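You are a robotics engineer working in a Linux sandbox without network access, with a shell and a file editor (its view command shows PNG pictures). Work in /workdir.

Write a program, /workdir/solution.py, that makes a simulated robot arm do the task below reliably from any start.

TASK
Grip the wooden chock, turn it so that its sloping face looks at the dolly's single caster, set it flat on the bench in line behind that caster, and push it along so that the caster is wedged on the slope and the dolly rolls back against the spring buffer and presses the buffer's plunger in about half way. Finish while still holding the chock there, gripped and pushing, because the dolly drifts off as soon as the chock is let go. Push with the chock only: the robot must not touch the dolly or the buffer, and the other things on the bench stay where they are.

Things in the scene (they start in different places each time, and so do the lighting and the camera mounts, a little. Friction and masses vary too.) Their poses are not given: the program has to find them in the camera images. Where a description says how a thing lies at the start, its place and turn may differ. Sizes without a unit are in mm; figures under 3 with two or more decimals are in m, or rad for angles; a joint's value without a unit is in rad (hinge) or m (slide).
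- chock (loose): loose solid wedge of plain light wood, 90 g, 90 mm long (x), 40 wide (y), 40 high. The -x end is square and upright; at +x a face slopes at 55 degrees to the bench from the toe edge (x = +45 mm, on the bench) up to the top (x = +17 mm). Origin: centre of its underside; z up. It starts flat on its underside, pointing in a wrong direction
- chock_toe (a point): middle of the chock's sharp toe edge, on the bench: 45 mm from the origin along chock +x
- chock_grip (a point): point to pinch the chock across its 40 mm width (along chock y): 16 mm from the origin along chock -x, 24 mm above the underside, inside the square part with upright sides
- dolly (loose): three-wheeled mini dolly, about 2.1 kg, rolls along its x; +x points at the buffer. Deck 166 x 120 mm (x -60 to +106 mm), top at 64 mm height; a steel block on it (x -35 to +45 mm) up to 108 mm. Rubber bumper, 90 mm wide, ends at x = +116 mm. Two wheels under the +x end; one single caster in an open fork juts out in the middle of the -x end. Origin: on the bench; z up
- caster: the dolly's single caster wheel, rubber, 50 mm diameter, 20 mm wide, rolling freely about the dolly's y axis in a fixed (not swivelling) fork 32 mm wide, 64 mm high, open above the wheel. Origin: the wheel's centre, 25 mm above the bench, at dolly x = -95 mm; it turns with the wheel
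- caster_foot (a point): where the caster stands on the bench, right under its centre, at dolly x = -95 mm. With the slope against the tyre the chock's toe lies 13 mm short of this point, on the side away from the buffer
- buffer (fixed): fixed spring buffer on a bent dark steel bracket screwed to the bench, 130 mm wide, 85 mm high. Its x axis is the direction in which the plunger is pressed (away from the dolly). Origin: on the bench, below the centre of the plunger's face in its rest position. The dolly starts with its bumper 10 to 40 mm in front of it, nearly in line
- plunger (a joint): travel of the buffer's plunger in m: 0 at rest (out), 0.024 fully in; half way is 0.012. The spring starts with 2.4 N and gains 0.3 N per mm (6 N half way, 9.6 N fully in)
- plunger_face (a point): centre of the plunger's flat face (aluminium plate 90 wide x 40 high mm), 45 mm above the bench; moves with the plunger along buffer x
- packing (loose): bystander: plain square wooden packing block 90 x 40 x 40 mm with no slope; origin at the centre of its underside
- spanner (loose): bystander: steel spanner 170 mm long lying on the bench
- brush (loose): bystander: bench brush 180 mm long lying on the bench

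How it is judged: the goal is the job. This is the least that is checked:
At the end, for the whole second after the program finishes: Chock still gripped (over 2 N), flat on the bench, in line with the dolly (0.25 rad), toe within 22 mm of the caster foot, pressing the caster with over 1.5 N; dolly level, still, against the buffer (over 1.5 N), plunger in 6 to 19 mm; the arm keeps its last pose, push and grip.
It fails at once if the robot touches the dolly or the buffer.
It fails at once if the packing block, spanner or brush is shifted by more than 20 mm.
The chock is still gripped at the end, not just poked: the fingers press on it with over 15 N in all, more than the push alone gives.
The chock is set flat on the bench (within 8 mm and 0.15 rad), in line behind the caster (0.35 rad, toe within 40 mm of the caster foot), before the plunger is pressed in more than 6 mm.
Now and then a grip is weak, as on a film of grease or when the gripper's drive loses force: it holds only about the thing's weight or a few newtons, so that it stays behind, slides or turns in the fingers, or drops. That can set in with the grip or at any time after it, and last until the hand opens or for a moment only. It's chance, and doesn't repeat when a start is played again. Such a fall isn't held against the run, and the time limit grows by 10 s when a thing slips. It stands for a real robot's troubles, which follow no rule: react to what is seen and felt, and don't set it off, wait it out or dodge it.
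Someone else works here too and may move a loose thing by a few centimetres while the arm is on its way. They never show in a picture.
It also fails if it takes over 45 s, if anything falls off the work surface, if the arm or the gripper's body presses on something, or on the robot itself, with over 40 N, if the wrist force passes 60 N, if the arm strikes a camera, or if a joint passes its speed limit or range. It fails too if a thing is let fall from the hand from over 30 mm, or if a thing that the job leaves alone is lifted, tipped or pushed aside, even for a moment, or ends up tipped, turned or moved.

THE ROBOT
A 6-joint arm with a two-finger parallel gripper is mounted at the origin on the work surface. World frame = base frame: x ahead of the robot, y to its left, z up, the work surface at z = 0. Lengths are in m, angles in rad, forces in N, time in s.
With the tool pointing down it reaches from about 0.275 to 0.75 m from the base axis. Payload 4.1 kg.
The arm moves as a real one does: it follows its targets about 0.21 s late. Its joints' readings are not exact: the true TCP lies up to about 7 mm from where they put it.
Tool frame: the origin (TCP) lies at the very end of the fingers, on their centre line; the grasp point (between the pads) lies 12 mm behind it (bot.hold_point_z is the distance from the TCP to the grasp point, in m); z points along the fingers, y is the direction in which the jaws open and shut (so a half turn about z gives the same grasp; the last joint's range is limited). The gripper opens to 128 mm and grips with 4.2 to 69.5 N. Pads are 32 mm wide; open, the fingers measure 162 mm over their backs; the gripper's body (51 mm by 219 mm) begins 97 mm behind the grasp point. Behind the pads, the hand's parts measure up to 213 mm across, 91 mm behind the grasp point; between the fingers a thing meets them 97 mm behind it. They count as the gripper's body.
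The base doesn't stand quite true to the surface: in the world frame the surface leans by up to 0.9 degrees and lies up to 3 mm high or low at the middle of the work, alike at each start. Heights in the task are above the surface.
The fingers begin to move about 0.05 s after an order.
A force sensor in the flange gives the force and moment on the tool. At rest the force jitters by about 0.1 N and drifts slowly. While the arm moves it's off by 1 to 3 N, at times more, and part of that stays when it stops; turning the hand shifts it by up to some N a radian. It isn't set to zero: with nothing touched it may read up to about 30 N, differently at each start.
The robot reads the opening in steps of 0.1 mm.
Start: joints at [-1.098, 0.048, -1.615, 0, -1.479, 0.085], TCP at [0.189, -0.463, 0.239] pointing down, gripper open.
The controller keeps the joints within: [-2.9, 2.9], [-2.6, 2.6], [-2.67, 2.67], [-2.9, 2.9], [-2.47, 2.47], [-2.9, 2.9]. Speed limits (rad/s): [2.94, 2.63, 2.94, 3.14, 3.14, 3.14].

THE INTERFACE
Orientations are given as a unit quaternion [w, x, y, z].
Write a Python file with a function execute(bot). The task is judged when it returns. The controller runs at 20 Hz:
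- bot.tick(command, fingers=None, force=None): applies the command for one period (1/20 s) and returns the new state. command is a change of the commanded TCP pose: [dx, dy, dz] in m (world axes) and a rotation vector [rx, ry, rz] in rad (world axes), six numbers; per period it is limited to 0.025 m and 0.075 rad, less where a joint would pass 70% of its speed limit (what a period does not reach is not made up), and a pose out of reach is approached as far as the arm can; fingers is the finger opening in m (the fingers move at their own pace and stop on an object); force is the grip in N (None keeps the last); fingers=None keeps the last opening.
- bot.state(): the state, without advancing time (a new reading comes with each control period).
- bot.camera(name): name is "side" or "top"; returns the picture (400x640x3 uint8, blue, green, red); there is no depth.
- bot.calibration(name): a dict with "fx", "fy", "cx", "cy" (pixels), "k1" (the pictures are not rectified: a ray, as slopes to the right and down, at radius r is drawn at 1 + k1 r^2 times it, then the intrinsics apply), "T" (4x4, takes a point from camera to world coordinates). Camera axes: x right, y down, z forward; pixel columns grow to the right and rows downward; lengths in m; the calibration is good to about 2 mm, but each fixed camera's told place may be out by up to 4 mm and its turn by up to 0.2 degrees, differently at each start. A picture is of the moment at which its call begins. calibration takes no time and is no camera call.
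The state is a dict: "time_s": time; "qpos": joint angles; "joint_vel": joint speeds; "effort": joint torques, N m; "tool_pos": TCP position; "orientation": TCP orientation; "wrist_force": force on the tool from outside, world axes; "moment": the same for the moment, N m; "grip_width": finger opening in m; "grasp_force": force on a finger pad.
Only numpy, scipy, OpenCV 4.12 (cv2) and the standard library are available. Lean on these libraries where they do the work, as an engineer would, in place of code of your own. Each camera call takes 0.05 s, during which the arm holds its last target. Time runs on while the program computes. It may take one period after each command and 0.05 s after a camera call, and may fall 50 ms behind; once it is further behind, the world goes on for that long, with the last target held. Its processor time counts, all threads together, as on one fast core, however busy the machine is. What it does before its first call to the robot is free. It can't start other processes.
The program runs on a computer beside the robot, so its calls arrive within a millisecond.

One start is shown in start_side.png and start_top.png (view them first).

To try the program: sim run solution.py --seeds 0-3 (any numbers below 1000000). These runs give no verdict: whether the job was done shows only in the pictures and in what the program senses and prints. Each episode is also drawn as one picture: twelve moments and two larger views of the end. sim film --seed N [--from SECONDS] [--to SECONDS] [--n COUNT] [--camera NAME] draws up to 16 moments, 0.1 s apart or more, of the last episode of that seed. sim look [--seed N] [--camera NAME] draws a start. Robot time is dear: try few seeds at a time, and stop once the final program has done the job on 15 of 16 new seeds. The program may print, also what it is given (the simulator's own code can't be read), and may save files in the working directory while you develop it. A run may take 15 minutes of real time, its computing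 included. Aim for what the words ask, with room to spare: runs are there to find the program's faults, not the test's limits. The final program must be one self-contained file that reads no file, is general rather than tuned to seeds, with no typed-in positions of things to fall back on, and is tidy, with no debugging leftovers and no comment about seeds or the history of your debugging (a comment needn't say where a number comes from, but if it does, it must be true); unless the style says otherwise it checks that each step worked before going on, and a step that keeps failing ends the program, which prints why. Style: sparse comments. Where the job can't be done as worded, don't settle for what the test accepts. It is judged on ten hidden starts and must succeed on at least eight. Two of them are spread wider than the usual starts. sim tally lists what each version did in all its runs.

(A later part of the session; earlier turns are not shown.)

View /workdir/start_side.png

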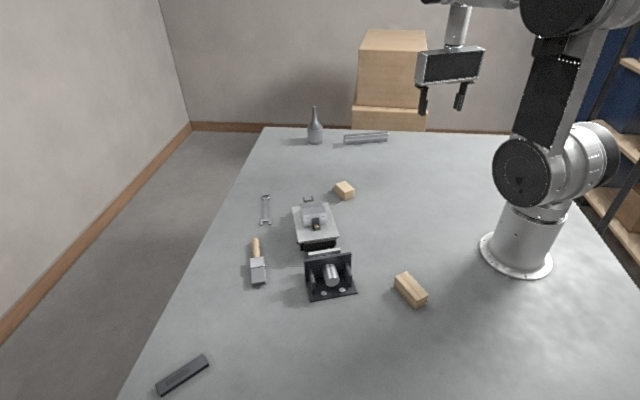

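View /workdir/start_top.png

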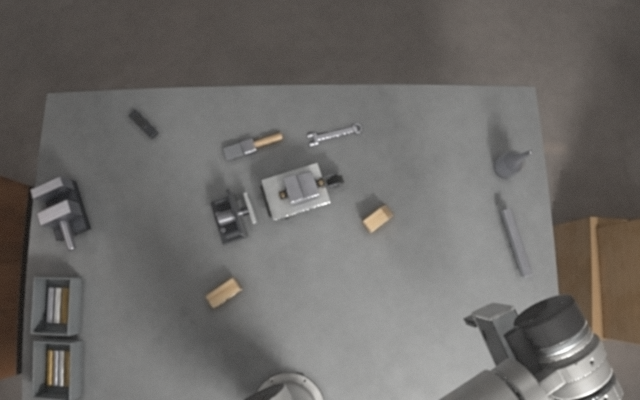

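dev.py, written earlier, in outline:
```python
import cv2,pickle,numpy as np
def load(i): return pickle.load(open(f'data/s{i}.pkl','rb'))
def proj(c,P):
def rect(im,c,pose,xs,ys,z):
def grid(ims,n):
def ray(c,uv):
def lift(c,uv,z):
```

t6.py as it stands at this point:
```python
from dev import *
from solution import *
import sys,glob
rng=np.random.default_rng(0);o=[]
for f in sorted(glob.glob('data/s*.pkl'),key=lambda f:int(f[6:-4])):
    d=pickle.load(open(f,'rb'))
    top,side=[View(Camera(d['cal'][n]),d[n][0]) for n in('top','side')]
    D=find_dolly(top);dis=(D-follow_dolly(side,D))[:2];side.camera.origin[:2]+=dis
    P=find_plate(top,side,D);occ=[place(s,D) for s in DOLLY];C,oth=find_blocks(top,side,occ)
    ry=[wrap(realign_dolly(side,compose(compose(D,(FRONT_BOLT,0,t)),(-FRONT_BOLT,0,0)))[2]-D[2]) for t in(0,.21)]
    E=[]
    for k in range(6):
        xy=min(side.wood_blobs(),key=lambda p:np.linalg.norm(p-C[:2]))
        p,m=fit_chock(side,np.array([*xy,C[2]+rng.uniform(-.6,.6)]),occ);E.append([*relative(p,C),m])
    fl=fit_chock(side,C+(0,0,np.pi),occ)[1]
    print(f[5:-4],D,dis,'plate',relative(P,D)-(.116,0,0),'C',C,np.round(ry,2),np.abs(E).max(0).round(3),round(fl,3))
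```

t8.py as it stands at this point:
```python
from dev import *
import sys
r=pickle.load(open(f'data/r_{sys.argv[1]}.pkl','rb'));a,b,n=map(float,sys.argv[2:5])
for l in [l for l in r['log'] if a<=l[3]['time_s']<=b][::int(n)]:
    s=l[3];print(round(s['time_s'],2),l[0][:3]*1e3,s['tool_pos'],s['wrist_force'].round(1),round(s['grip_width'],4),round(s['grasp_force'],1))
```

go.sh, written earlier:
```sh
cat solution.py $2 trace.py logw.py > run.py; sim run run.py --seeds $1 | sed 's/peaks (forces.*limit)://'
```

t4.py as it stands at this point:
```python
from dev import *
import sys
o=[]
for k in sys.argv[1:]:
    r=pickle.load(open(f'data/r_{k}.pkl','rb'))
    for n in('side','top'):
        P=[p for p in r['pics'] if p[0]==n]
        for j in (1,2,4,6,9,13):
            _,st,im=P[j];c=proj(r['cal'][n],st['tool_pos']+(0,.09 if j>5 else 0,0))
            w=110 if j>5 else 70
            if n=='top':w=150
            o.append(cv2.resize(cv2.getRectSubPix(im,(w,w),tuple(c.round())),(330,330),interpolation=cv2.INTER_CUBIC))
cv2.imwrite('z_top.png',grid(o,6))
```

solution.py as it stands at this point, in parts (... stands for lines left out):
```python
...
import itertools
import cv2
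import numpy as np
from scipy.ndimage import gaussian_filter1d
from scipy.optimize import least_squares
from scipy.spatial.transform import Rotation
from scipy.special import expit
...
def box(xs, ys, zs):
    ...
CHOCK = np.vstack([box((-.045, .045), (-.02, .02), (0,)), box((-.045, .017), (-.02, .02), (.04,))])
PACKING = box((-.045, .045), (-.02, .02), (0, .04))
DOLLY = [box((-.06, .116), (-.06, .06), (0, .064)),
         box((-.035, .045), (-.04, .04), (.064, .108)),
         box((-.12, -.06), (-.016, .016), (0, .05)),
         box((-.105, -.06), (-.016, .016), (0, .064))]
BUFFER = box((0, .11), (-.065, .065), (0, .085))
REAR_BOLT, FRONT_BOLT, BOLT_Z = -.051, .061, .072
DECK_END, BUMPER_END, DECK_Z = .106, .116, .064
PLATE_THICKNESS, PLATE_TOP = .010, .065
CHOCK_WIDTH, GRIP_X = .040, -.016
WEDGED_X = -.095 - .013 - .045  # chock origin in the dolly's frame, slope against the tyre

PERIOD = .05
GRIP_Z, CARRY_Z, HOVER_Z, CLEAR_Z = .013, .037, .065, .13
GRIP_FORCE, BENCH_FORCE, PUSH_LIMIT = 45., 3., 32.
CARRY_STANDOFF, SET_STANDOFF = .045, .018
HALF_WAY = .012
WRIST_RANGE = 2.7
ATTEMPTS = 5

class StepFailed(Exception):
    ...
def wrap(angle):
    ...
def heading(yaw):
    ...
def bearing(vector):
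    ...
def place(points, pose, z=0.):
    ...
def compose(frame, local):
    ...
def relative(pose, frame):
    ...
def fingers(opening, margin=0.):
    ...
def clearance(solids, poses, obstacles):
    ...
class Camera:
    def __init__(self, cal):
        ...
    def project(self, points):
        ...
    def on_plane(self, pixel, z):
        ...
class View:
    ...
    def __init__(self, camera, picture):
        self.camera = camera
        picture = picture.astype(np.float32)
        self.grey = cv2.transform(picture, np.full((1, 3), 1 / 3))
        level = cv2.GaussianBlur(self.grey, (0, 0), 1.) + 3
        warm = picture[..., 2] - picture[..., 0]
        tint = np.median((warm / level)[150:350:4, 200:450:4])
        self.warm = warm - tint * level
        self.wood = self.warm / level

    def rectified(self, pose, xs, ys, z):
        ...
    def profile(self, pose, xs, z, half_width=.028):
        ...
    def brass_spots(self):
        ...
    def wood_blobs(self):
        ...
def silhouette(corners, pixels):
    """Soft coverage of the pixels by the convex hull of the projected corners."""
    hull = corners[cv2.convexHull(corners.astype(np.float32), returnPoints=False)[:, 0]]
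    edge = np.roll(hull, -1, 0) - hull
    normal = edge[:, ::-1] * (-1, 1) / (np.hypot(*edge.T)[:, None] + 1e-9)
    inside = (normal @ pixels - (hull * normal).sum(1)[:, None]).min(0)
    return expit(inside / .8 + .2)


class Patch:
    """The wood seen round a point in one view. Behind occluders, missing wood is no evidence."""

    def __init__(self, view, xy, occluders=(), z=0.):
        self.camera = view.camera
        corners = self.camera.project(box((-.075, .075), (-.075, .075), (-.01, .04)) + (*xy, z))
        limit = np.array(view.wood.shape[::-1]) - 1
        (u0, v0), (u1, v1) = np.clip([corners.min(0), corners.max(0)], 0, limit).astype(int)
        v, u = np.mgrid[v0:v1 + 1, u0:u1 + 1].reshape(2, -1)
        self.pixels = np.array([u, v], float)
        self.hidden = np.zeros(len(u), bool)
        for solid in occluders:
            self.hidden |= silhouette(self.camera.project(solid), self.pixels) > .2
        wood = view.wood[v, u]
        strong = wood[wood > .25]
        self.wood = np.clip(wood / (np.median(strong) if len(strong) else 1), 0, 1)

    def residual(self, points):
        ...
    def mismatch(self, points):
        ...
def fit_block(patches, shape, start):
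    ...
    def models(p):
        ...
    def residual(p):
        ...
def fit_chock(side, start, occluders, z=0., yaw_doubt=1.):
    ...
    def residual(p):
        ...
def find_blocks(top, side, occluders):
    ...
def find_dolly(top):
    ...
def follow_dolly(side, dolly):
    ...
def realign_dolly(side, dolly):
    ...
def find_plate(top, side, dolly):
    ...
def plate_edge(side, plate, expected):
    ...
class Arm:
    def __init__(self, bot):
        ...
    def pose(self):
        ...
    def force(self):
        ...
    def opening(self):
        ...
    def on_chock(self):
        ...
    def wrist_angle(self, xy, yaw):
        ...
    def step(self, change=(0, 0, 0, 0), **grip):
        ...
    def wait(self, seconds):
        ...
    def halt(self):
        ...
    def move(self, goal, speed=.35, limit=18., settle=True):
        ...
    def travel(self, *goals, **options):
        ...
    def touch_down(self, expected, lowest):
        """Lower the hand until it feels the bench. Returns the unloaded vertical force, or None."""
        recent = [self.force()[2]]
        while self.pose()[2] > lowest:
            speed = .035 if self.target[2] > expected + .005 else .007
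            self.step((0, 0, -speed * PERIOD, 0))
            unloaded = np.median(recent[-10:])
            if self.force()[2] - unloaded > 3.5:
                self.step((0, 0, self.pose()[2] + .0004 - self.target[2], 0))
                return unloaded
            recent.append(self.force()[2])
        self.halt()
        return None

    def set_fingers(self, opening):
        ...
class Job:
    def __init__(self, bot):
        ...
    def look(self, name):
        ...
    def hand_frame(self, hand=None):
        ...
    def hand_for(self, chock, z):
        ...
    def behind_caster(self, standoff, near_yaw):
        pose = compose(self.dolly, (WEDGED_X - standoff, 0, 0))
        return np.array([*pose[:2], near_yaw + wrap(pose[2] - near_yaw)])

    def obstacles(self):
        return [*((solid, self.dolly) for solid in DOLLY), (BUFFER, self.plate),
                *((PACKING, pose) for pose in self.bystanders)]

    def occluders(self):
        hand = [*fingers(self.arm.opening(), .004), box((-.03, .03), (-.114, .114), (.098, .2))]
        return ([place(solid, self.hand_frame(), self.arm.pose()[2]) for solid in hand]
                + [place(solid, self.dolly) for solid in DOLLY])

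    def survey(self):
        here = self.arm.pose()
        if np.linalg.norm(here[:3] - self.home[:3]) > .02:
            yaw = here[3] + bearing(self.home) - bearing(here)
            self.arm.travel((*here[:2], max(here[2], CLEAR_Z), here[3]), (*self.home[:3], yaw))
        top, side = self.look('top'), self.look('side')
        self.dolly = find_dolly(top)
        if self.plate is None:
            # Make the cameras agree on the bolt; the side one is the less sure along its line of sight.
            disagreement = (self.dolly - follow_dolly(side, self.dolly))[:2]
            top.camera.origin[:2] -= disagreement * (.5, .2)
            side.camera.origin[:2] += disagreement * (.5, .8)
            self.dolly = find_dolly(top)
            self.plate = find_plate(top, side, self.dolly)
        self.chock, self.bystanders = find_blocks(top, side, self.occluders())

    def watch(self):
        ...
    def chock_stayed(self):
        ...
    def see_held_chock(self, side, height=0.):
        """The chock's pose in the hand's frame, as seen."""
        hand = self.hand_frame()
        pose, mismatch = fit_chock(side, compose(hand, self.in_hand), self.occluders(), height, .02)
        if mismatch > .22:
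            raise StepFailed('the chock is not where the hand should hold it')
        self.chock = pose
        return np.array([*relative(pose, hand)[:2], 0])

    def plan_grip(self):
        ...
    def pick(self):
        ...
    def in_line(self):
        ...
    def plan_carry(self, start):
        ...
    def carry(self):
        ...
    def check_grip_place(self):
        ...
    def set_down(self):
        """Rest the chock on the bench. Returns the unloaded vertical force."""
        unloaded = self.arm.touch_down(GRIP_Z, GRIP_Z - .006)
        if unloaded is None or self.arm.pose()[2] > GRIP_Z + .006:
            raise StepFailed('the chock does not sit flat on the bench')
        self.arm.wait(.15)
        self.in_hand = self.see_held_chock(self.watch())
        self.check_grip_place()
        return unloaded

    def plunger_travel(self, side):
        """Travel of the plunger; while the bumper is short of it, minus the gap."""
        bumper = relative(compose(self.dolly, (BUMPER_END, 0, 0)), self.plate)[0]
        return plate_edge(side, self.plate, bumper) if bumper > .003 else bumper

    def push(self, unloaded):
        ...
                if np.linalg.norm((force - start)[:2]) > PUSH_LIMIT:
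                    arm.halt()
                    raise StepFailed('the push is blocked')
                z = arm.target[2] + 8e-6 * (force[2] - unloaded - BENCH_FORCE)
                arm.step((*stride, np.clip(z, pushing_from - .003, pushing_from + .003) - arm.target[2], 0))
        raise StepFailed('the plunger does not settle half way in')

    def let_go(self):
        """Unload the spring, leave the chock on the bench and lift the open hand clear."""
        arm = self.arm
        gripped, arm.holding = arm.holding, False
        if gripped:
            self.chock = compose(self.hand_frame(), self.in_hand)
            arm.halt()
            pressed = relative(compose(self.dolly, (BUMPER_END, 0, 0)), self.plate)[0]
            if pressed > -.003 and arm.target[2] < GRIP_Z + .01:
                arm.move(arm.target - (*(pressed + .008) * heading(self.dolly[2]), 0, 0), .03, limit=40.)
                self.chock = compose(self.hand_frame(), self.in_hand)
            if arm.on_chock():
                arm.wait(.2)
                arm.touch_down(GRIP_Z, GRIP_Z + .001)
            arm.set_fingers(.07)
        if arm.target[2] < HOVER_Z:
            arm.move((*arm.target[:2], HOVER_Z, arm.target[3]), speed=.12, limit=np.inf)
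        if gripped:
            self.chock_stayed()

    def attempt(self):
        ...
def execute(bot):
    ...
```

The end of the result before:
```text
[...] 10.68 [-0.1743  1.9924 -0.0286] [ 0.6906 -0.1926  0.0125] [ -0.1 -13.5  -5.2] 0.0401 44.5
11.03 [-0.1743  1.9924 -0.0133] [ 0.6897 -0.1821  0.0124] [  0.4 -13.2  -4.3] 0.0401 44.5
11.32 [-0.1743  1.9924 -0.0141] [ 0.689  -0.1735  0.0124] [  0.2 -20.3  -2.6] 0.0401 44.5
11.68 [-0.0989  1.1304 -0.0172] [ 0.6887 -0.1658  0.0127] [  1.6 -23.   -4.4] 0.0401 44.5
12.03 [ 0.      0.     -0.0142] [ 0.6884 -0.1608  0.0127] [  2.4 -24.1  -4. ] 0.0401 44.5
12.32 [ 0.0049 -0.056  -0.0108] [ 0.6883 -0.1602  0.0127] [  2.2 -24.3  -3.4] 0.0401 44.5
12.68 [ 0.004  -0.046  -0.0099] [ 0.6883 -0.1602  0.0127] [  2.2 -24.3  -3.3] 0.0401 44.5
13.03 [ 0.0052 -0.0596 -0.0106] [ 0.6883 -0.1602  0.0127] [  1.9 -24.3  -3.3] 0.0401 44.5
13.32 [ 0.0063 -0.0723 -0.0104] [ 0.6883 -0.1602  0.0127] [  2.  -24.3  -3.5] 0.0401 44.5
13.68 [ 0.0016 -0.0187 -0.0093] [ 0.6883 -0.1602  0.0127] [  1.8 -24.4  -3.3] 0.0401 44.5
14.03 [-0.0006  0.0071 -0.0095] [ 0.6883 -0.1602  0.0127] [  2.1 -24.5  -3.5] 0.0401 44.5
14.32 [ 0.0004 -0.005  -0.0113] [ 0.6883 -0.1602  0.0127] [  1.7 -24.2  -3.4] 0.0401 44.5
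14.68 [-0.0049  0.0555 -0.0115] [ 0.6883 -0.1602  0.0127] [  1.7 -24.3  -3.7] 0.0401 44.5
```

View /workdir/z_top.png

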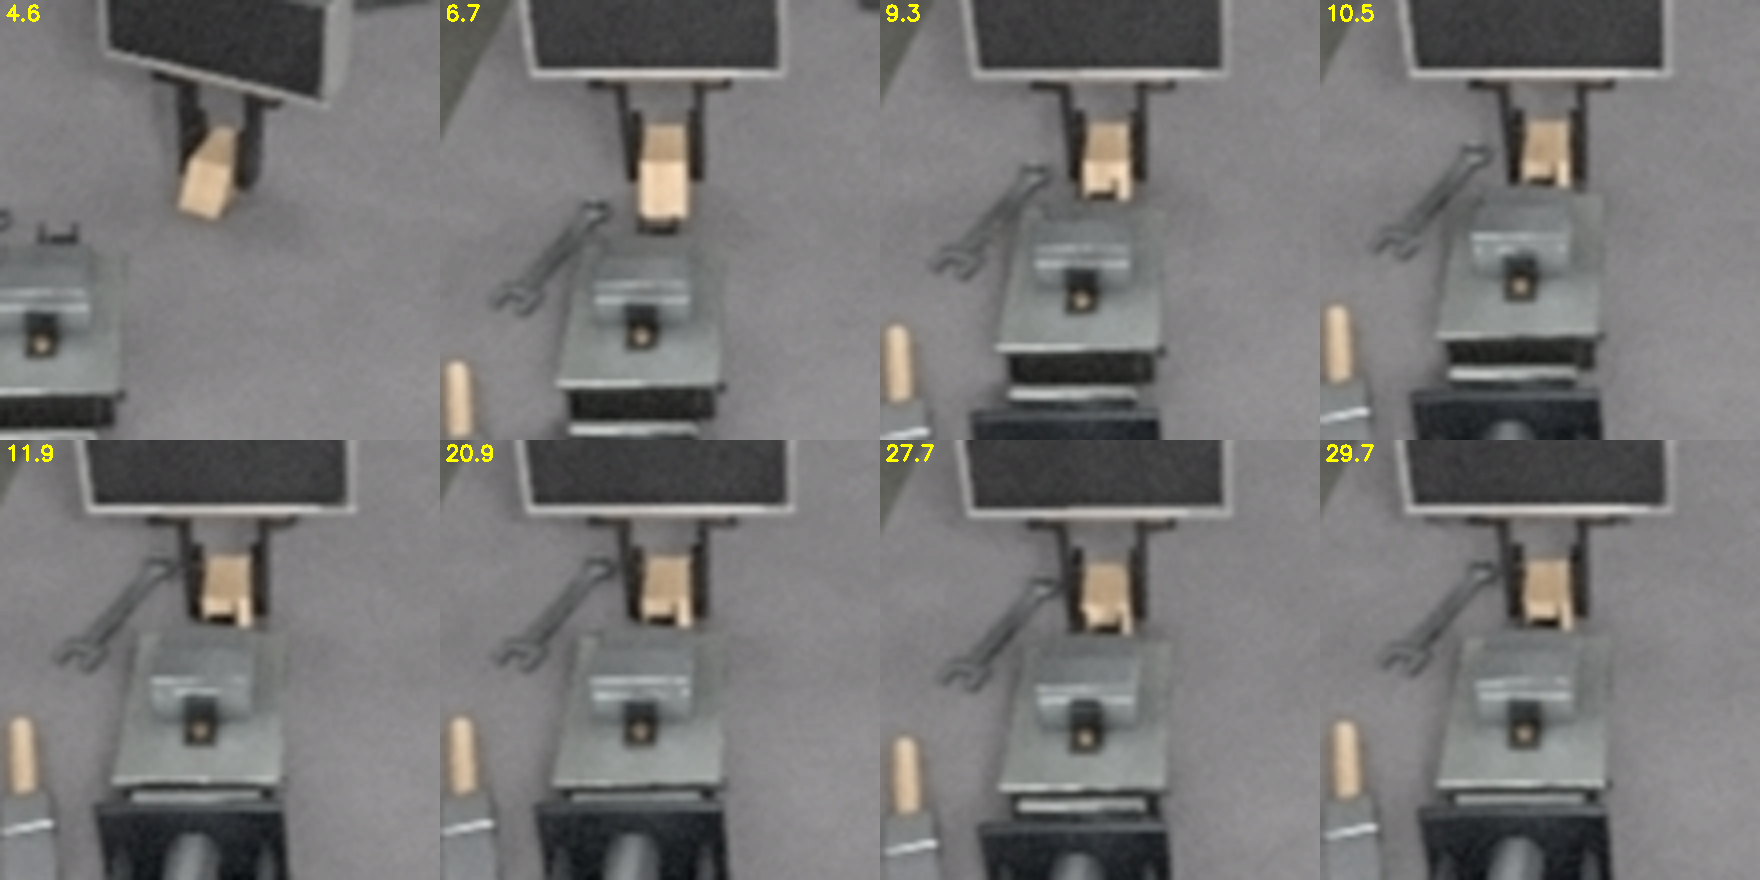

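```bash
cd /workdir; cp solution.py old.py; python3 - <<'E'
s=open('solution.py').read()
s=s.replace('''    """The wood seen round a point in one view. Behind occluders, missing wood is no evidence."""

    def __init__(self, view, xy, occluders=(), z=0.):''','''    """The wood seen round a point in one view. Behind occluders, missing wood is no evidence.

    Occluders are (corners, black) pairs; a black one hides only where the picture is dark.
    """

    def __init__(self, view, xy, occluders=(), z=0.):''')
s=s.replace('''        for solid in occluders:
            self.hidden |= silhouette(self.camera.project(solid), self.pixels) > .2
''','''        grey = view.grey[v0:v1 + 1, u0:u1 + 1]
        dark = cv2.erode(grey, np.ones((3, 3))).ravel() < DK * np.median(grey)
        for solid, black in occluders:
            covered = silhouette(self.camera.project(solid), self.pixels) > .2
            self.hidden |= covered & dark if black else covered
''')
a=s.index("    def occluders(self)");b=s.index("    def survey")
s=s[:a]+'''    def occluders(self):
        hand = self.hand_frame(), self.arm.pose()[2]
        return [*((place(finger, *hand), True) for finger in fingers(self.arm.opening(), MG)),
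                (place(HAND_BODY, *hand), False), *((place(solid, self.dolly), False) for solid in DOLLY)]

'''+s[b:]
s=s.replace("REAR_BOLT, FRONT","HAND_BODY = box((-.03, .03), (-.114, .114), (.098, .2))\nDK=.7;MG=.012\nREAR_BOLT, FRONT",1)
open('solution.py','w').write(s)
E
cat > t9.py <<'E'
from dev import *
import solution,old,sys
class B:
    def __init__(s,r):s.r=r;s.cur=r['pics'][0]
    def calibration(s,n):return s.r['cal'][n]
    def state(s):return s.cur[1]
    def camera(s,n):return s.cur[2] if s.cur[0]==n else s.r['pics'][1][2]
for k in sys.argv[1:]:
  r=pickle.load(open(f'data/r_{k}.pkl','rb'));print(k)
  for M,dk in((old,0),(solution,.6),(solution,.7),(solution,.8)):
    M.DK=dk;b=B(r);J=M.Job(b);J.survey();out=[];mis=[]
    for p in r['pics'][2:]:
        if p[0]!='side':continue
        b.cur=p;st=p[1];side=J.look('side');J.dolly=M.follow_dolly(side,J.dolly)
        if st['grasp_force']<20:continue
        h=J.arm.pose();d=M.wrap(h[3]-J.dolly[2])
        if abs(np.sin(d))>.05:continue
        J.flip=0 if abs(d)<1 else np.pi;H=J.hand_frame()
        pose,m=M.fit_chock(side,M.compose(H,(.016,0,0)),J.occluders(),.024 if h[2]>.03 else 0,.02)
        out.append(M.relative(pose,H)[0]*1e3);mis.append(m);last=M.relative(pose,J.dolly)
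    print(' ',dk,np.round(out[:16]).astype(int),last,np.round([min(mis),max(mis)],2))
E
python3 t9.py 498289 690470 396545 671470 378485
```

```text
498289
  0 [28 29 29 30 30 31 30 30 31 32 30 31 31 31 31 32] [-0.1533  0.0011  0.0026] [0.04 0.06]
  0.6 [30 32 32 32 32 32 32 32 33 33 32 33 33 33 33 33] [-0.1514  0.0012  0.0025] [0.05 0.06]
  0.7 [30 32 32 32 32 32 32 32 33 33 32 33 33 33 33 33] [-0.1515  0.0012  0.0025] [0.05 0.06]
  0.8 [30 32 32 32 32 32 32 32 33 33 32 32 33 33 32 33] [-0.1515  0.0011  0.0024] [0.04 0.06]
690470
  0 [21 13 13 12 13 12 12 11 12 11 12 12 12 11 11 12] [-0.1574 -0.004  -0.0154] [0.09 0.13]
  0.6 [21 14 14 13 14 13 14 13 13 13 13 14 14 12 12 13] [-0.156  -0.0039 -0.0153] [0.09 0.13]
  0.7 [21 14 14 13 14 13 14 13 13 12 13 13 14 12 12 13] [-0.156  -0.0039 -0.0153] [0.09 0.13]
  0.8 [21 14 14 13 14 13 14 13 13 12 13 13 13 12 12 13] [-0.1563 -0.0039 -0.0151] [0.09 0.13]
396545
  0 [12 13 13 12 13 12 12 10 10 12 12 12 11 11 10 11] [-0.1513  0.0009  0.0155] [0.12 0.15]
  0.6 [12 13 13 13 13 12 12 11 10 12 12 12 12 11 11 12] [-0.1506  0.0009  0.0155] [0.12 0.15]
  0.7 [12 13 13 13 13 12 12 11 10 12 12 12 12 11 11 12] [-0.1506  0.0009  0.0156] [0.12 0.15]
  0.8 [12 13 13 13 13 12 12 11 10 12 12 12 12 11 11 11] [-0.1508  0.0009  0.0155] [0.12 0.15]
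671470
  0 [16 14 14 15 14 12 13 13 13 13 13 14 13 13 12 13] [-0.1539  0.0009 -0.019 ] [0.1  0.15]
  0.6 [16 15 15 15 15 13 14 14 14 14 14 15 14 14 13 14] [-0.1535  0.0009 -0.0188] [0.1  0.15]
  0.7 [16 15 15 15 14 13 14 14 14 14 14 15 14 14 13 14] [-0.1536  0.0009 -0.0188] [0.1  0.15]
  0.8 [16 15 15 15 14 13 14 14 14 14 14 15 14 14 13 13] [-0.1536  0.0009 -0.0188] [0.1  0.15]
378485
  0 [30 29 28 28 28 28 27 27 27 27] [-0.151  -0.0051 -0.0045] [0.07 0.09]
  0.6 [31 30 29 29 29 28 28 27 27 27] [-0.1502 -0.0051 -0.0044] [0.07 0.1 ]
  0.7 [30 30 29 29 29 28 28 27 27 27] [-0.1502 -0.0051 -0.0044] [0.07 0.1 ]
  0.8 [29 28 28 28 28 27 28 27 27 27] [-0.1511 -0.0051 -0.0045] [0.07 0.09]
```

```bash
cd /workdir; cp old.py solution.py; cat > t10.py <<'E'
from dev import *
import solution as M,sys
exec(open('t9.py').read().split('for k in')[0].split('sys\n')[1])
o=[]
for k in sys.argv[1:]:
    r=pickle.load(open(f'data/r_{k}.pkl','rb'));b=B(r);J=M.Job(b);J.survey();n=0
    for p in r['pics'][2:]:
        if p[0]!='side':continue
        b.cur=p;st=p[1];side=J.look('side');J.dolly=M.follow_dolly(side,J.dolly)
        if st['grasp_force']<20:continue
        h=J.arm.pose();d=M.wrap(h[3]-J.dolly[2])
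        if abs(np.sin(d))>.05:continue
        n+=1
        if n not in(1,12):continue
        J.flip=0 if abs(d)<1 else np.pi;H=J.hand_frame();z=.024 if h[2]>.03 else 0
        g=M.compose(H,(.016,0,0));pose,m=M.fit_chock(side,g,J.occluders(),z,.02)
        P=M.Patch(side,g[:2],J.occluders(),z);u,v=P.pixels.astype(int);sh=(np.ptp(v)+1,np.ptp(u)+1)
        g3=lambda a:cv2.cvtColor(np.clip(a,0,255).astype('u1').reshape(sh),8)
        for x in(p[2][v,u].reshape(*sh,3),g3(side.wood[v,u]*350),g3(128+127*P.residual(M.place(M.CHOCK,pose,z))-20*P.hidden)):o.append(cv2.resize(x,(280,280),interpolation=0))
cv2.imwrite('z_top.png',grid(o,6))
E
python3 t10.py 498289 690470 396545 671470
```

View /workdir/z_top.png

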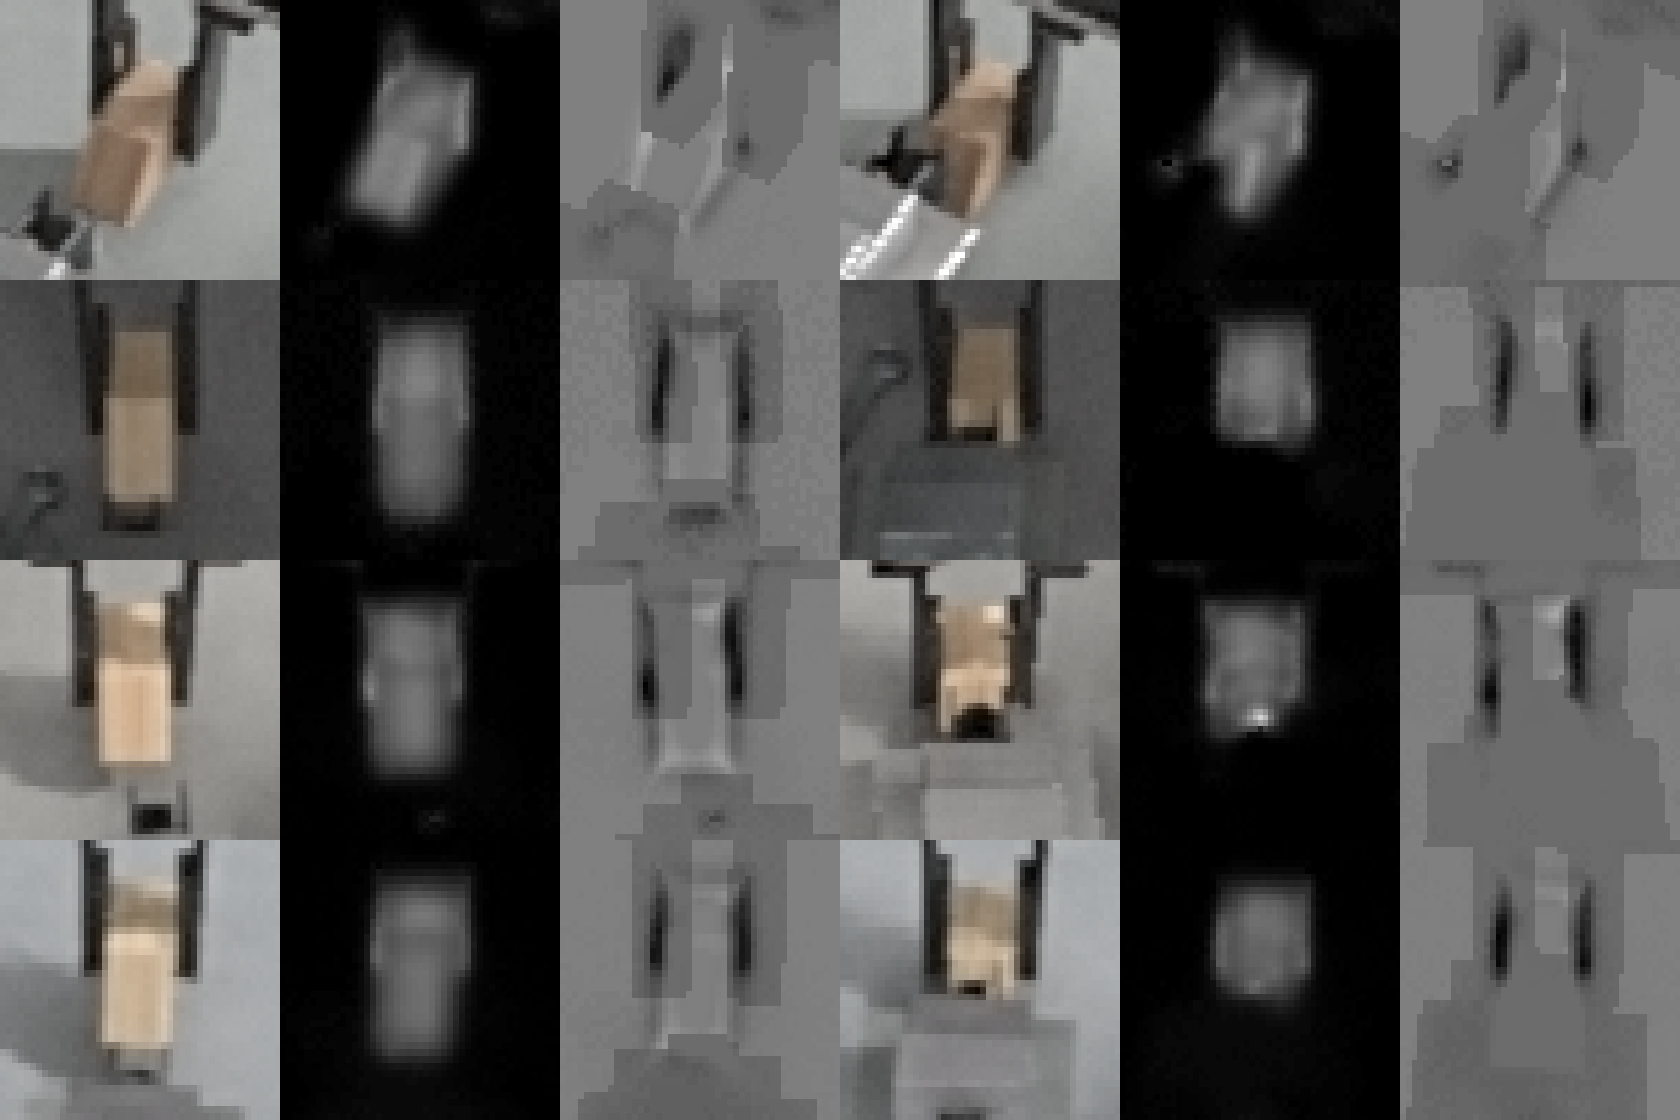

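```bash
cd /workdir; python3 - <<'E'
s=open('solution.py').read()
s=s.replace('''        tint = np.median((warm / level)[150:350:4, 200:450:4])
        self.warm = warm - tint * level
        self.wood = self.warm / level
''','''        bench = np.s_[150:350:4, 200:450:4]
        self.warm = warm - np.median(warm[bench] / level[bench]) * level
        # Colour bleeds onto black neighbours; the floor keeps them from passing for wood.
        self.wood = self.warm / np.maximum(level, DK * np.median(level[bench]))
''')
s=s.replace("PERIOD = .05","DK=.8\nPERIOD = .05")
open('solution.py','w').write(s)
E
sed -i 's/(solution,.6),(solution,.7),(solution,.8)/(solution,.6),(solution,.8),(solution,1.)/' t9.py; python3 t9.py 498289 690470 396545 671470 378485; python3 t6.py
```

```text
498289
  0 [28 29 29 30 30 31 30 30 31 32 30 31 31 31 31 32] [-0.1533  0.0011  0.0026] [0.04 0.06]
  0.6 [28 30 30 30 30 31 30 29 30 31 30 30 31 31 31 31] [-0.1537  0.0016  0.0053] [0.03 0.04]
  0.8 [28 30 30 30 30 31 30 29 30 31 30 30 30 30 31 31] [-0.1539  0.0025  0.004 ] [0.02 0.03]
  1.0 [28 28 28 28 29 30 28 28 29 30 29 30 30 30 30 30] [-0.1543  0.0031  0.003 ] [0.02 0.02]
690470
  0 [21 13 13 12 13 12 12 11 12 11 12 12 12 11 11 12] [-0.1574 -0.004  -0.0154] [0.09 0.13]
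  0.6 [21 13 13 13 13 12 13 12 12 12 12 13 12 12 11 13] [-0.1569 -0.0035 -0.009 ] [0.05 0.08]
  0.8 [20 13 14 13 13 13 13 13 13 13 13 13 13 12 12 13] [-0.1562 -0.0034 -0.0046] [0.03 0.06]
  1.0 [20 15 15 15 14 14 14 14 14 14 15 15 15 14 14 15] [-0.1545 -0.0032 -0.0024] [0.02 0.03]
396545
  0 [12 13 13 12 13 12 12 10 10 12 12 12 11 11 10 11] [-0.1513  0.0009  0.0155] [0.12 0.15]
  0.6 [12 13 13 12 13 12 12 11 10 12 12 12 11 11 11 11] [-0.1509  0.0015  0.0083] [0.06 0.08]
  0.8 [12 13 13 13 14 12 12 11 10 12 12 13 12 11 11 12] [-0.1508  0.0016  0.0025] [0.03 0.04]
  1.0 [11 13 13 12 13 12 12 11 10 12 12 13 12 11 10 11] [-0.151   0.0015  0.0007] [0.02 0.03]
671470
  0 [16 14 14 15 14 12 13 13 13 13 13 14 13 13 12 13] [-0.1539  0.0009 -0.019 ] [0.1  0.15]
  0.6 [16 15 15 15 14 13 14 14 13 13 13 14 14 13 13 13] [-0.1536  0.0012 -0.0121] [0.06 0.08]
  0.8 [16 15 15 15 14 13 14 14 14 14 14 14 14 14 13 14] [-0.1534  0.0014 -0.0067] [0.04 0.04]
  1.0 [15 16 16 16 15 13 14 15 14 14 13 15 14 13 13 13] [-0.1532  0.0014 -0.0036] [0.03 0.03]
378485
  0 [30 29 28 28 28 28 27 27 27 27] [-0.151  -0.0051 -0.0045] [0.07 0.09]
  0.6 [30 29 28 28 28 28 27 27 27 27] [-0.151  -0.0047 -0.0045] [0.05 0.06]
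  0.8 [30 30 28 28 28 28 28 27 27 27] [-0.1509 -0.0045 -0.0022] [0.03 0.04]
  1.0 [33 32 30 30 30 30 29 28 28 28] [-0.1495 -0.0044 -0.0008] [0.02 0.03]
s0 [0.6007 0.0968 1.1653] [ 0.0065 -0.0033] plate [ 0.0134 -0.0003 -0.025 ] C [ 0.4761 -0.2363 -2.6319] [0.02 0.01] [0.    0.    0.072 0.021] 0.118
s1 [ 0.6808 -0.0341  1.6581] [-0.0022  0.0025] plate [0.0293 0.0015 0.05  ] C [ 0.5653 -0.2844  1.2142] [0.   0.01] [0.    0.    0.043 0.029] 0.111
s2 [0.5375 0.1085 1.7421] [-0.0007 -0.0044] plate [0.0211 0.0005 0.025 ] C [ 0.4045 -0.4062  1.1137] [-0.04 -0.03] [0.005 0.    0.033 0.036] 0.087
s3 [ 0.562  -0.0351  1.6415] [ 0.0015 -0.002 ] plate [0.0355 0.0009 0.025 ] C [ 0.5182 -0.2607  5.3069] [0.02 0.01] [0.004 0.004 0.045 0.023] 0.103
s4 [ 0.5409 -0.0042  1.6127] [-0.0021 -0.0052] plate [0.0193 0.0005 0.025 ] C [ 0.5945 -0.2278  5.2821] [0.06 0.05] [0.001 0.001 0.048 0.031] 0.085
s5 [0.6007 0.0146 1.0384] [-0.0002 -0.0024] plate [0.0377 0.0009 0.025 ] C [ 0.5047 -0.3792  0.0698] [0.   0.01] [0.003 0.001 0.032 0.026] 0.081
s6 [0.562  0.0374 1.8858] [-0.0014 -0.0036] plate [0.009 0.    0.   ] C [ 0.5151 -0.3707  2.9598] [ 0.   -0.01] [0.001 0.003 0.12  0.047] 0.115
s7 [ 0.4225 -0.0118  1.4768] [-0.0027 -0.0025] plate [ 0.03 -0.    0.  ] C [ 0.5805 -0.3153  4.8683] [0.04 0.03] [0.003 0.002 0.098 0.048] 0.145
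s8 [0.4722 0.0566 1.6926] [0.0022 0.0043] plate [0.014  0.0004 0.025 ] C [ 0.3997 -0.4013  5.192 ] [0.04 0.03] [0.005 0.005 0.111 0.036] 0.114
s9 [0.588  0.0861 1.6266] [ 0.0044 -0.007 ] plate [ 0.017 -0.     0.   ] C [ 0.36   -0.3471  0.5668] [0.02 0.03] [0.005 0.001 0.013 0.03 ] 0.078
s10 [0.6347 0.0685 1.3251] [ 0.0034 -0.0089] plate [ 0.0238 -0.0006 -0.025 ] C [ 0.4577 -0.1786  0.981 ] [0.02 0.01] [0.    0.003 0.004 0.023] 0.076
s11 [0.4766 0.0114 1.5903] [-0.0078  0.0019] plate [0.0337 0.0008 0.025 ] C [ 0.5904 -0.3517 -2.3497] [0.02 0.01] [0.001 0.003 0.031 0.033] 0.105
```

```bash
cd /workdir; python3 - <<'E'
s=open('solution.py').read()
s=s.replace("DK=.8\n","").replace("DK *",".8 *")
s=s.replace("if mismatch > .22:","if mismatch > .16:")
s=s.replace("touch_down(GRIP_Z, GRIP_Z - .006)","touch_down(GRIP_Z, GRIP_Z - .005)").replace("> GRIP_Z + .006:","> GRIP_Z + .0035:")
a=s.index("    def plunger_travel");b=s.index("    def let_go")
s=s[:a]+'''    def bumper_past_plate(self):
        return relative(compose(self.dolly, (BUMPER_END, 0, 0)), self.plate)[0]

    def watch_push(self):
        """Check the chock in the fingers; returns the plunger's travel, or minus the gap before it."""
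        side = self.look('side')
        self.dolly = follow_dolly(side, self.dolly)
        slid = abs(self.see_held_chock(side)[0] - self.in_hand[0])
        if slid > .008 or relative(self.hand_frame(), self.dolly)[0] > WEDGED_X + .003:
            raise StepFailed('the chock slid in the fingers')
        bumper = self.bumper_past_plate()
        return plate_edge(side, self.plate, bumper) if bumper > .003 else bumper

    def slide(self, along, across, unloaded, heights):
        """Move along the bench for three periods, keeping the chock lightly pressed on it."""
        arm = self.arm
        stride = place((along, across, 0), (0, 0, self.dolly[2]))[:2] / 3
        for _ in range(3):
            load = arm.force() - unloaded
            if np.hypot(*load[:2]) > PUSH_LIMIT:
                arm.halt()
                raise StepFailed('the push is blocked')
            z = np.clip(arm.target[2] + 8e-6 * (load[2] - BENCH_FORCE), *heights)
            arm.step((*stride, z - arm.target[2], 0))

    def push(self, unloaded):
        """Push until the plunger has stayed half way in for a second. Returns its travel."""
        arm = self.arm
        heights = arm.target[2] + np.array([-.003, .003])
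        steady = 0
        for _ in range(40):
            travel = self.watch_push()
            steady = steady + 1 if abs(HALF_WAY - travel) < (.003 if steady else .0015) else 0
            if steady > 5:
                if -(arm.force() - unloaded)[0] * np.cos(self.flip) < 2.5:
                    raise StepFailed('the chock does not bear on the caster')
                return travel
            along, across, _ = relative(self.chock, self.dolly)
            free_run = max(WEDGED_X - along - .004, 0) if travel < 0 else 0
            # The arm's lag is motion still to come, apart from the little that it gives under load.
            lag = relative(self.hand_frame(arm.target), self.hand_frame())[0]
            lag -= np.clip(lag, 0, .002)
            advance = 0 if steady else np.clip(.5 * (HALF_WAY - travel + free_run - lag), -.002, .006)
            sideways = np.clip(-.25 * across, -.001, .001) if free_run > .003 else 0
            self.slide(advance, sideways, unloaded, heights)
        raise StepFailed('the plunger does not settle half way in')

'''+s[b:]
s=s.replace("pressed = relative(compose(self.dolly, (BUMPER_END, 0, 0)), self.plate)[0]","pressed = self.bumper_past_plate()")
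s=s.replace('''Returns the unloaded vertical force, or None."""
        recent = [self.force()[2]]''','''Returns the force felt before that, or None."""
        recent = [self.force()]''').replace('''np.median(recent[-10:])
            if self.force()[2] - unloaded > 3.5''','''np.median(recent[-10:], axis=0)
            if self.force()[2] - unloaded[2] > 3.5''').replace("recent.append(self.force()[2])","recent.append(self.force())")
s=s.replace("Returns the unloaded vertical force.","Returns the wrist force without load.")
open('solution.py','w').write(s)
E
sh go.sh 4-9
```

```text
seed 4: ran (16.03 s, 0.18 s of it while the program computed)
   {'wrist_N': 15.58, 'joint_speed': 0.44}
  printed:
    0.3 survey D [ 0.5419 -0.0032  1.6127] C [ 0.5955 -0.2268  5.2822] gap 0.0193
    2.8 chock_stayed True [ 0.5955 -0.2268  5.2822]
    4.8 pick [0.0198 0.0013 0.    ]
    9.6 carry [ 0.0329 -0.0053  0.    ]
    11.2 set_down [ 0.0314 -0.0045  0.    ] z 0.0139 [-0.1726  0.0006 -0.0016]
    14.6 push rel [-0.1493 -0.0003 -0.0014] inhand [ 0.0291 -0.0031 -0.0008] bolt-travel 0.0123 dF [-11.2679  -1.0121   2.6685] z 0.0145 maxmis 0.037
    done: holding the chock with the plunger in by 11.5 mm
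    log 378485 t 14.6333
seed 5: ran (14.86 s, 0.16 s of it while the program computed)
   {'wrist_N': 13.95, 'joint_speed': 0.25}
  printed:
    0.3 survey D [0.6008 0.0151 1.0384] C [ 0.5048 -0.3788  0.07  ] gap 0.0377
    attempt 1 failed at 1.9 s: the hand met an obstacle
    2.7 chock_stayed True [ 0.5048 -0.3788  0.07  ]
    4.8 pick [0.0172 0.0018 0.    ]
    8.0 carry [ 0.0203 -0.0043  0.    ]
    9.6 set_down [ 0.0194 -0.0037  0.    ] z 0.0133 [-0.1719  0.0002  0.0009]
    13.5 push rel [-0.1516  0.001   0.0012] inhand [ 0.0196 -0.003   0.0022] bolt-travel 0.0118 dF [-12.3025  -3.0513   4.3246] z 0.0133 maxmis 0.028
    done: holding the chock with the plunger in by 12.5 mm
    log 519346 t 13.4583
seed 6: ran (13.78 s, 0.18 s of it while the program computed)
   {'wrist_N': 10.65, 'joint_speed': 0.53}
  printed:
    0.3 survey D [0.5627 0.038  1.8858] C [ 0.5158 -0.37    2.9597] gap 0.0092
    2.4 chock_stayed True [ 0.5158 -0.37    2.9597]
    4.5 pick [0.0158 0.0024 0.    ]
    7.7 carry [ 0.0244 -0.0018  0.    ]
    9.5 set_down [ 0.0246 -0.0015  0.    ] z 0.0119 [-0.1713  0.0003 -0.0007]
    12.4 push rel [-0.1531  0.0007 -0.001 ] inhand [ 0.0219 -0.0002 -0.0007] bolt-travel 0.0114 dF [11.0973  0.1745  1.9575] z 0.0127 maxmis 0.044
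    done: holding the chock with the plunger in by 11.8 mm
    log 578584 t 12.3833
seed 7: ran (27.54 s, 0.14 s of it while the program computed)
   {'wrist_N': 17.65, 'joint_speed': 0.43}
  printed:
    0.2 survey D [ 0.424  -0.0112  1.4768] C [ 0.582  -0.3147  4.8682] gap 0.0299
    2.6 chock_stayed True [ 0.582  -0.3147  4.8682]
    4.6 pick [0.0201 0.005  0.    ]
    attempt 1 failed at 7.7 s: the hand met an obstacle
    10.7 chock_stayed False [ 0.4785 -0.2388  6.8305]
    11.4 chock_stayed True [ 0.4785 -0.2388  6.8305]
    attempt 2 failed at 13.5 s: the grip failed (40 mm, 6 N)
    15.2 chock_stayed True [ 0.4786 -0.2389  6.8304]
    16.0 chock_stayed True [ 0.4786 -0.2389  6.8304]
    18.1 pick [ 0.0146 -0.0069  0.    ]
    21.2 carry [ 0.0155 -0.0047  0.    ]
    22.7 set_down [ 0.0139 -0.004   0.    ] z 0.0141 [-0.173   0.0006 -0.002 ]
    26.1 push rel [-0.1561  0.0002 -0.0022] inhand [ 0.0122 -0.0037 -0.0023] bolt-travel 0.0123 dF [-10.7146   1.255    3.3476] z 0.0144 maxmis 0.036
    done: holding the chock with the plunger in by 12.8 mm
    log 826546 t 26.1417
seed 8: ran (15.92 s, 0.17 s of it while the program computed)
   {'wrist_N': 10.8, 'joint_speed': 0.37}; upsets: ['chock was moved 16 mm at 1.0 s']
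  printed:
    0.3 survey D [0.471  0.0558 1.6926] C [ 0.3985 -0.4022  5.1883] gap 0.0138
    2.0 chock_stayed False [ 0.4065 -0.3959  5.0997]
    2.7 chock_stayed True [ 0.4065 -0.3959  5.0997]
    4.7 pick [ 0.0175 -0.0056  0.    ]
    10.0 carry [0.0085 0.0005 0.    ]
    11.7 set_down [0.0084 0.0011 0.    ] z 0.0129 [-0.1714  0.0005  0.0029]
    14.5 push rel [-0.1576 -0.0007  0.002 ] inhand [0.0058 0.0011 0.0024] bolt-travel 0.0124 dF [-10.3264  -0.9564   2.8252] z 0.0138 maxmis 0.024
    done: holding the chock with the plunger in by 12.4 mm
    log 590233 t 14.5167
seed 9: ran (16.07 s, 0.12 s of it while the program computed)
   {'wrist_N': 14.23, 'joint_speed': 0.54}; upsets: ['chock was moved 22 mm at 1.4 s']
  printed:
    0.2 survey D [0.5858 0.0875 1.6266] C [ 0.3578 -0.3457  0.5658] gap 0.0169
    2.6 chock_stayed False [ 0.3413 -0.3537  0.5712]
    3.4 chock_stayed True [ 0.3413 -0.3537  0.5712]
    5.5 pick [ 0.0143 -0.0039  0.    ]
    9.5 carry [ 0.0157 -0.0084  0.    ]
    11.4 set_down [ 0.0188 -0.0078  0.    ] z 0.0109 [-0.168   0.0003 -0.0042]
    14.7 push rel [-0.1487  0.0007 -0.0045] inhand [ 0.0166 -0.0071 -0.0042] bolt-travel 0.0120 dF [14.4613 -1.4594  3.4071] z 0.0116 maxmis 0.030
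    done: holding the chock with the plunger in by 11.8 mm
    log 787994 t 14.6667
seed 4 drawn, picture: /workdir/pics/film_24_4.png
seed 5 drawn, picture: /workdir/pics/film_24_5.png
seed 6 drawn, picture: /workdir/pics/film_24_6.png
seed 7 drawn, picture: /workdir/pics/film_24_7.png
seed 8 drawn, picture: /workdir/pics/film_24_8.png
seed 9 drawn, picture: /workdir/pics/film_24_9.png
6 run
```

```bash
cd /workdir; python3 t8.py 519346 0 2.3 2; python3 t8.py 826546 5.2 9 2;python3 t8.py 826546 13 13.8 1
cat > t11.py <<'E'
from dev import *
from scipy.spatial.transform import Rotation as Ro
import sys
for k in sys.argv[1:]:
    r=pickle.load(open(f'data/r_{k}.pkl','rb'));S=[l[3] for l in r['log'] if l[3]['tool_pos'][2]>.03]
    F=np.array([s['wrist_force'] for s in S]);R=Ro.from_quat([s['orientation'] for s in S],scalar_first=True);T=R.inv().apply(F)
    print(k,'world',F[0],np.ptp(F,axis=0),'tool',np.ptp(T,axis=0))
E
python3 t11.py 519346 826546 498289 378485 590233 787994 578584 396545
```

```text
0.31 [0. 0. 0.] [ 0.1891 -0.4628  0.2385] [  2.2 -12.5  -2.5] 0.1285 0.0
0.41 [ 2.626   0.7266 -0.9503] [ 0.1891 -0.4628  0.2385] [  2.5 -12.4  -2.5] 0.1154 0.0
0.51 [ 6.0079  1.6624 -2.1742] [ 0.19   -0.4627  0.2385] [  1.9 -12.   -2.7] 0.0987 0.0
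0.61 [ 9.1089  2.5204 -3.2964] [ 0.1955 -0.462   0.2376] [  1.2 -13.3  -1.5] 0.0954 0.0
0.71 [11.784   3.2606 -4.2645] [ 0.2068 -0.459   0.2337] [  1.3 -13.2  -1.8] 0.0951 0.0
0.81 [13.9081  3.8483 -5.0332] [ 0.2237 -0.454   0.227 ] [  1.1 -11.9  -2.7] 0.095 0.0
0.91 [15.3818  4.2561 -5.5666] [ 0.2456 -0.4478  0.2187] [  0.5 -13.   -2.5] 0.095 0.0
1.01 [16.1363  4.4648 -5.8396] [ 0.2717 -0.4402  0.2089] [ -0.7 -12.2  -0.9] 0.095 0.0
1.11 [16.1363  4.4648 -5.8396] [ 0.3012 -0.432   0.1983] [ -1.  -14.1  -1.1] 0.095 0.0
1.21 [15.3818  4.2561 -5.5666] [ 0.3324 -0.4233  0.187 ] [ -0.4 -13.5  -1.6] 0.095 0.0
1.31 [13.9081  3.8483 -5.0332] [ 0.364  -0.4144  0.1754] [ -0.6 -13.2  -2.7] 0.095 0.0
1.41 [11.784   3.2606 -4.2645] [ 0.3944 -0.4058  0.1641] [  1.2 -16.2  -2.5] 0.095 0.0
1.51 [ 9.1089  2.5204 -3.2964] [ 0.4222 -0.3977  0.1535] [  0.3 -15.5  -1.9] 0.095 0.0
1.61 [ 6.0079  1.6624 -2.1742] [ 0.4463 -0.3908  0.1443] [  0.9 -14.9  -3.1] 0.095 0.0
1.71 [ 2.626   0.7266 -0.9503] [ 0.4653 -0.3852  0.1369] [  0.  -16.   -2.7] 0.095 0.0
1.81 [-4.6516 -0.8961  1.1408] [ 0.4784 -0.3813  0.1317] [  0.5 -15.9  -2.9] 0.095 0.0
1.91 [ 2.5954  1.0317 -1.5273] [ 0.484  -0.3798  0.1292] [  1.1 -15.8  -2.4] 0.095 0.0
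2.01 [ 0.3227  0.0131 -3.2196] [ 0.4827 -0.3798  0.1297] [ -0.1 -16.2  -2.4] 0.095 0.0
2.11 [  1.3064   0.0529 -13.0359] [ 0.4823 -0.3803  0.1306] [ -0.7 -15.8  -1.8] 0.095 0.0
2.21 [  1.3064   0.0529 -13.0359] [ 0.4854 -0.3824  0.1245] [ -0.5 -15.3   0.1] 0.095 0.0
5.24 [0. 0. 0.] [ 0.5809 -0.2996  0.038 ] [  2.9 -10.8  -0.3] 0.0404 43.9
5.34 [0. 0. 0.] [ 0.5802 -0.2993  0.0376] [  3.3 -11.1  -0.1] 0.0404 43.9
5.49 [-0.2981  0.1265 -0.    ] [ 0.5796 -0.299   0.0369] [  3.2 -10.5  -0.2] 0.0404 43.9
5.59 [-0.6929  0.294  -0.    ] [ 0.5793 -0.2989  0.0366] [  3.2 -10.6  -0.4] 0.0404 43.9
5.69 [-1.0815  0.4588 -0.    ] [ 0.5782 -0.2984  0.036 ] [  4.1 -10.8   0. ] 0.0404 43.9
5.79 [-1.4603  0.6195 -0.    ] [ 0.5768 -0.2978  0.0359] [  3.3 -10.6   0.2] 0.0404 43.9
5.89 [-1.8258  0.7745 -0.    ] [ 0.5749 -0.297   0.0363] [  3.7 -10.4   0.3] 0.0404 43.9
5.99 [-2.1748  0.9226 -0.    ] [ 0.5723 -0.2958  0.0367] [  3.6 -10.6   0.3] 0.0404 43.9
6.09 [-2.5041  1.0623 -0.    ] [ 0.5689 -0.2943  0.0367] [  3.3 -10.7  -0. ] 0.0404 43.9
6.19 [-2.8108  1.1924 -0.    ] [ 0.5647 -0.2925  0.0366] [  3.1 -10.    0.1] 0.0404 43.9
6.29 [-3.0919  1.3117 -0.    ] [ 0.5599 -0.2904  0.0366] [ 2.  -9.7  0.9] 0.0404 43.9
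6.39 [-3.3451  1.4191 -0.    ] [ 0.5544 -0.288   0.0367] [ 3.3 -9.4  0.3] 0.0404 43.9
6.49 [-3.568   1.5136 -0.    ] [ 0.5485 -0.2854  0.0367] [ 2.8 -8.5  0.7] 0.0404 43.9
6.59 [-3.7586  1.5945 -0.    ] [ 0.5419 -0.2826  0.0367] [ 3.  -9.3  0.6] 0.0404 43.9
6.69 [-3.9151  1.6609 -0.    ] [ 0.535  -0.2795  0.0368] [ 2.2 -8.7 -0.5] 0.0404 43.9
6.79 [-4.0362  1.7122 -0.    ] [ 0.5276 -0.2763  0.0368] [ 1.5 -9.6  0.5] 0.0404 43.9
6.89 [-4.1207  1.7481 -0.    ] [ 0.5199 -0.273   0.0369] [ 1.5 -8.5 -0.2] 0.0404 43.9
6.99 [-4.1679  1.7681 -0.    ] [ 0.512  -0.2695  0.0369] [ 0.6 -8.9  0.7] 0.0404 43.9
7.09 [-4.1774  1.7721 -0.    ] [ 0.5038 -0.266   0.0369] [ 0.1 -8.2 -0.2] 0.0404 43.9
7.19 [-4.149   1.7601 -0.    ] [ 0.4956 -0.2624  0.0369] [ 0.  -8.3  0.5] 0.0404 43.9
7.29 [-4.0831  1.7321 -0.    ] [ 0.4872 -0.2589  0.037 ] [ 0.1 -8.1  1.1] 0.0404 43.9
7.39 [-3.9802  1.6885 -0.    ] [ 0.4789 -0.2554  0.037 ] [-1.  -8.4 -0.6] 0.0404 43.9
7.49 [-3.8412  1.6295 -0.    ] [ 0.4708 -0.2519  0.037 ] [-1.  -8.9  0.2] 0.0404 43.9
7.59 [ 1.2083 -0.4168  0.0041] [ 0.4629 -0.2486  0.0371] [-1.8 -8.3  0.5] 0.0404 43.9
7.69 [0.5647 0.0932 0.1138] [ 0.458  -0.2465  0.0375] [-2.7 -8.   0.1] 0.0404 43.9
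7.79 [-0.2469  0.1027  0.3371] [ 0.4584 -0.2467  0.038 ] [-1.9 -8.7  0.2] 0.0404 43.9
7.89 [0. 0. 0.] [ 0.459  -0.247   0.0377] [-1.9 -8.9  0.3] 0.0404 43.9
7.99 [0. 0. 0.] [ 0.4587 -0.2468  0.0374] [-2.2 -9.1  0.4] 0.0404 43.9
8.09 [ 0.    0.   -1.75] [ 0.4581 -0.2466  0.0371] [-2.  -9.  -0.2] 0.0404 43.9
8.19 [ 0.    0.   -1.75] [ 0.4581 -0.2466  0.0364] [-2.5 -9.1  0.2] 0.0404 43.9
8.29 [ 0.    0.   -1.75] [ 0.4584 -0.2467  0.0346] [-1.8 -9.9  0.2] 0.0404 43.9
8.39 [ 0.    0.   -1.75] [ 0.4582 -0.2466  0.0311] [-2.7 -8.5  0.1] 0.0404 43.9
8.49 [ 0.    0.   -1.75] [ 0.4577 -0.2464  0.0271] [-2.1 -8.9  0.4] 0.0404 43.9
8.59 [ 0.    0.   -1.75] [ 0.4575 -0.2463  0.0233] [-2.  -8.7  1. ] 0.0404 43.9
8.69 [ 0.    0.   -0.35] [ 0.4576 -0.2464  0.02  ] [-2.  -8.9  0.3] 0.0404 43.9
8.79 [ 0.    0.   -0.35] [ 0.4574 -0.2463  0.0175] [-2.4 -8.5  0.3] 0.0404 43.9
8.89 [ 0.    0.   -0.35] [ 0.4575 -0.2463  0.0162] [-2.  -8.8 -0.1] 0.0404 43.9
8.99 [ 0.    0.   -0.35] [ 0.4579 -0.2465  0.0157] [-2.2 -8.5  0.4] 0.0404 43.9
13.04 [0. 0. 0.] [ 0.4651 -0.2473  0.0135] [-2.  -8.4  1.5] 0.0819 0.0
13.09 [0. 0. 0.] [ 0.4651 -0.2473  0.0134] [-2.3 -8.4  1.7] 0.0721 0.0
13.14 [0. 0. 0.] [ 0.465  -0.2472  0.0133] [-2.1 -8.5  1.5] 0.0617 0.0
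13.19 [0. 0. 0.] [ 0.465  -0.2472  0.0132] [-1.9 -8.7  1.5] 0.0512 0.0
13.24 [0. 0. 0.] [ 0.4649 -0.2472  0.0131] [-1.9 -8.6  1.7] 0.0406 0.4
13.29 [0. 0. 0.] [ 0.4649 -0.2472  0.0131] [-1.9 -8.8  5.9] 0.04 44.6
13.34 [0. 0. 0.] [ 0.4649 -0.2472  0.0131] [-2.  -8.8  5.8] 0.04 44.6
13.39 [0. 0. 0.] [ 0.4649 -0.2472  0.0131] [-1.8 -8.9  5.8] 0.04 44.6
13.44 [0. 0. 0.] [ 0.4649 -0.2472  0.0131] [-1.7 -9.   2.9] 0.0399 33.7
13.49 [0. 0. 0.] [ 0.4649 -0.2472  0.0131] [-1.7 -8.9  2.4] 0.04 6.0
13.54 [ 0.0906 -0.0499  0.0831] [ 0.4649 -0.2472  0.013 ] [-1.9 -9.2  1.7] 0.04 2.3
13.59 [0. 0. 0.] [ 0.4649 -0.2472  0.013 ] [-1.8 -9.1  1.7] 0.04 2.1
13.64 [0. 0. 0.] [ 0.4648 -0.2472  0.013 ] [-1.9 -8.8  1.7] 0.04 2.1
13.69 [0. 0. 0.] [ 0.4648 -0.2472  0.0129] [-1.8 -9.1  1.9] 0.04 2.1
13.74 [0. 0. 0.] [ 0.4648 -0.2472  0.0129] [-1.9 -9.1  1.8] 0.04 2.1
13.79 [-0.0958  0.0347 -0.1715] [ 0.4648 -0.2471  0.0129] [-1.9 -9.3  1.8] 0.04 2.1
519346 world [  2.2494 -12.4919  -2.5383] [3.7133 8.6365 4.5991] tool [29.8102 15.8104  4.5003]
826546 world [ 2.8622 -9.9525  0.9737] [8.6556 4.7993 4.399 ] tool [25.6642 11.2819  4.3507]
498289 world [  5.7335  10.3127 -17.8102] [18.9904  9.7613  3.9373] tool [7.7652 5.3446 4.0507]
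378485 world [-12.5745  -1.3095  -3.678 ] [11.9015  6.3922  4.6373] tool [10.9651 17.2993  4.7129]
590233 world [-0.1602  0.4178  9.099 ] [13.9625 13.6268  4.0168] tool [13.6927 14.2539  3.9939]
787994 world [-5.5187 -3.8322 -7.6914] [5.4953 4.737  4.5128] tool [11.5748  8.627   4.5394]
578584 world [-5.5604 14.0531  1.6215] [7.4781 3.1822 3.8771] tool [ 4.2595 13.519   4.006 ]
396545 world [ -0.3323  -3.6508 -15.1224] [3.7798 2.8229 3.9438] tool [4.1021 5.4552 3.9273]
```

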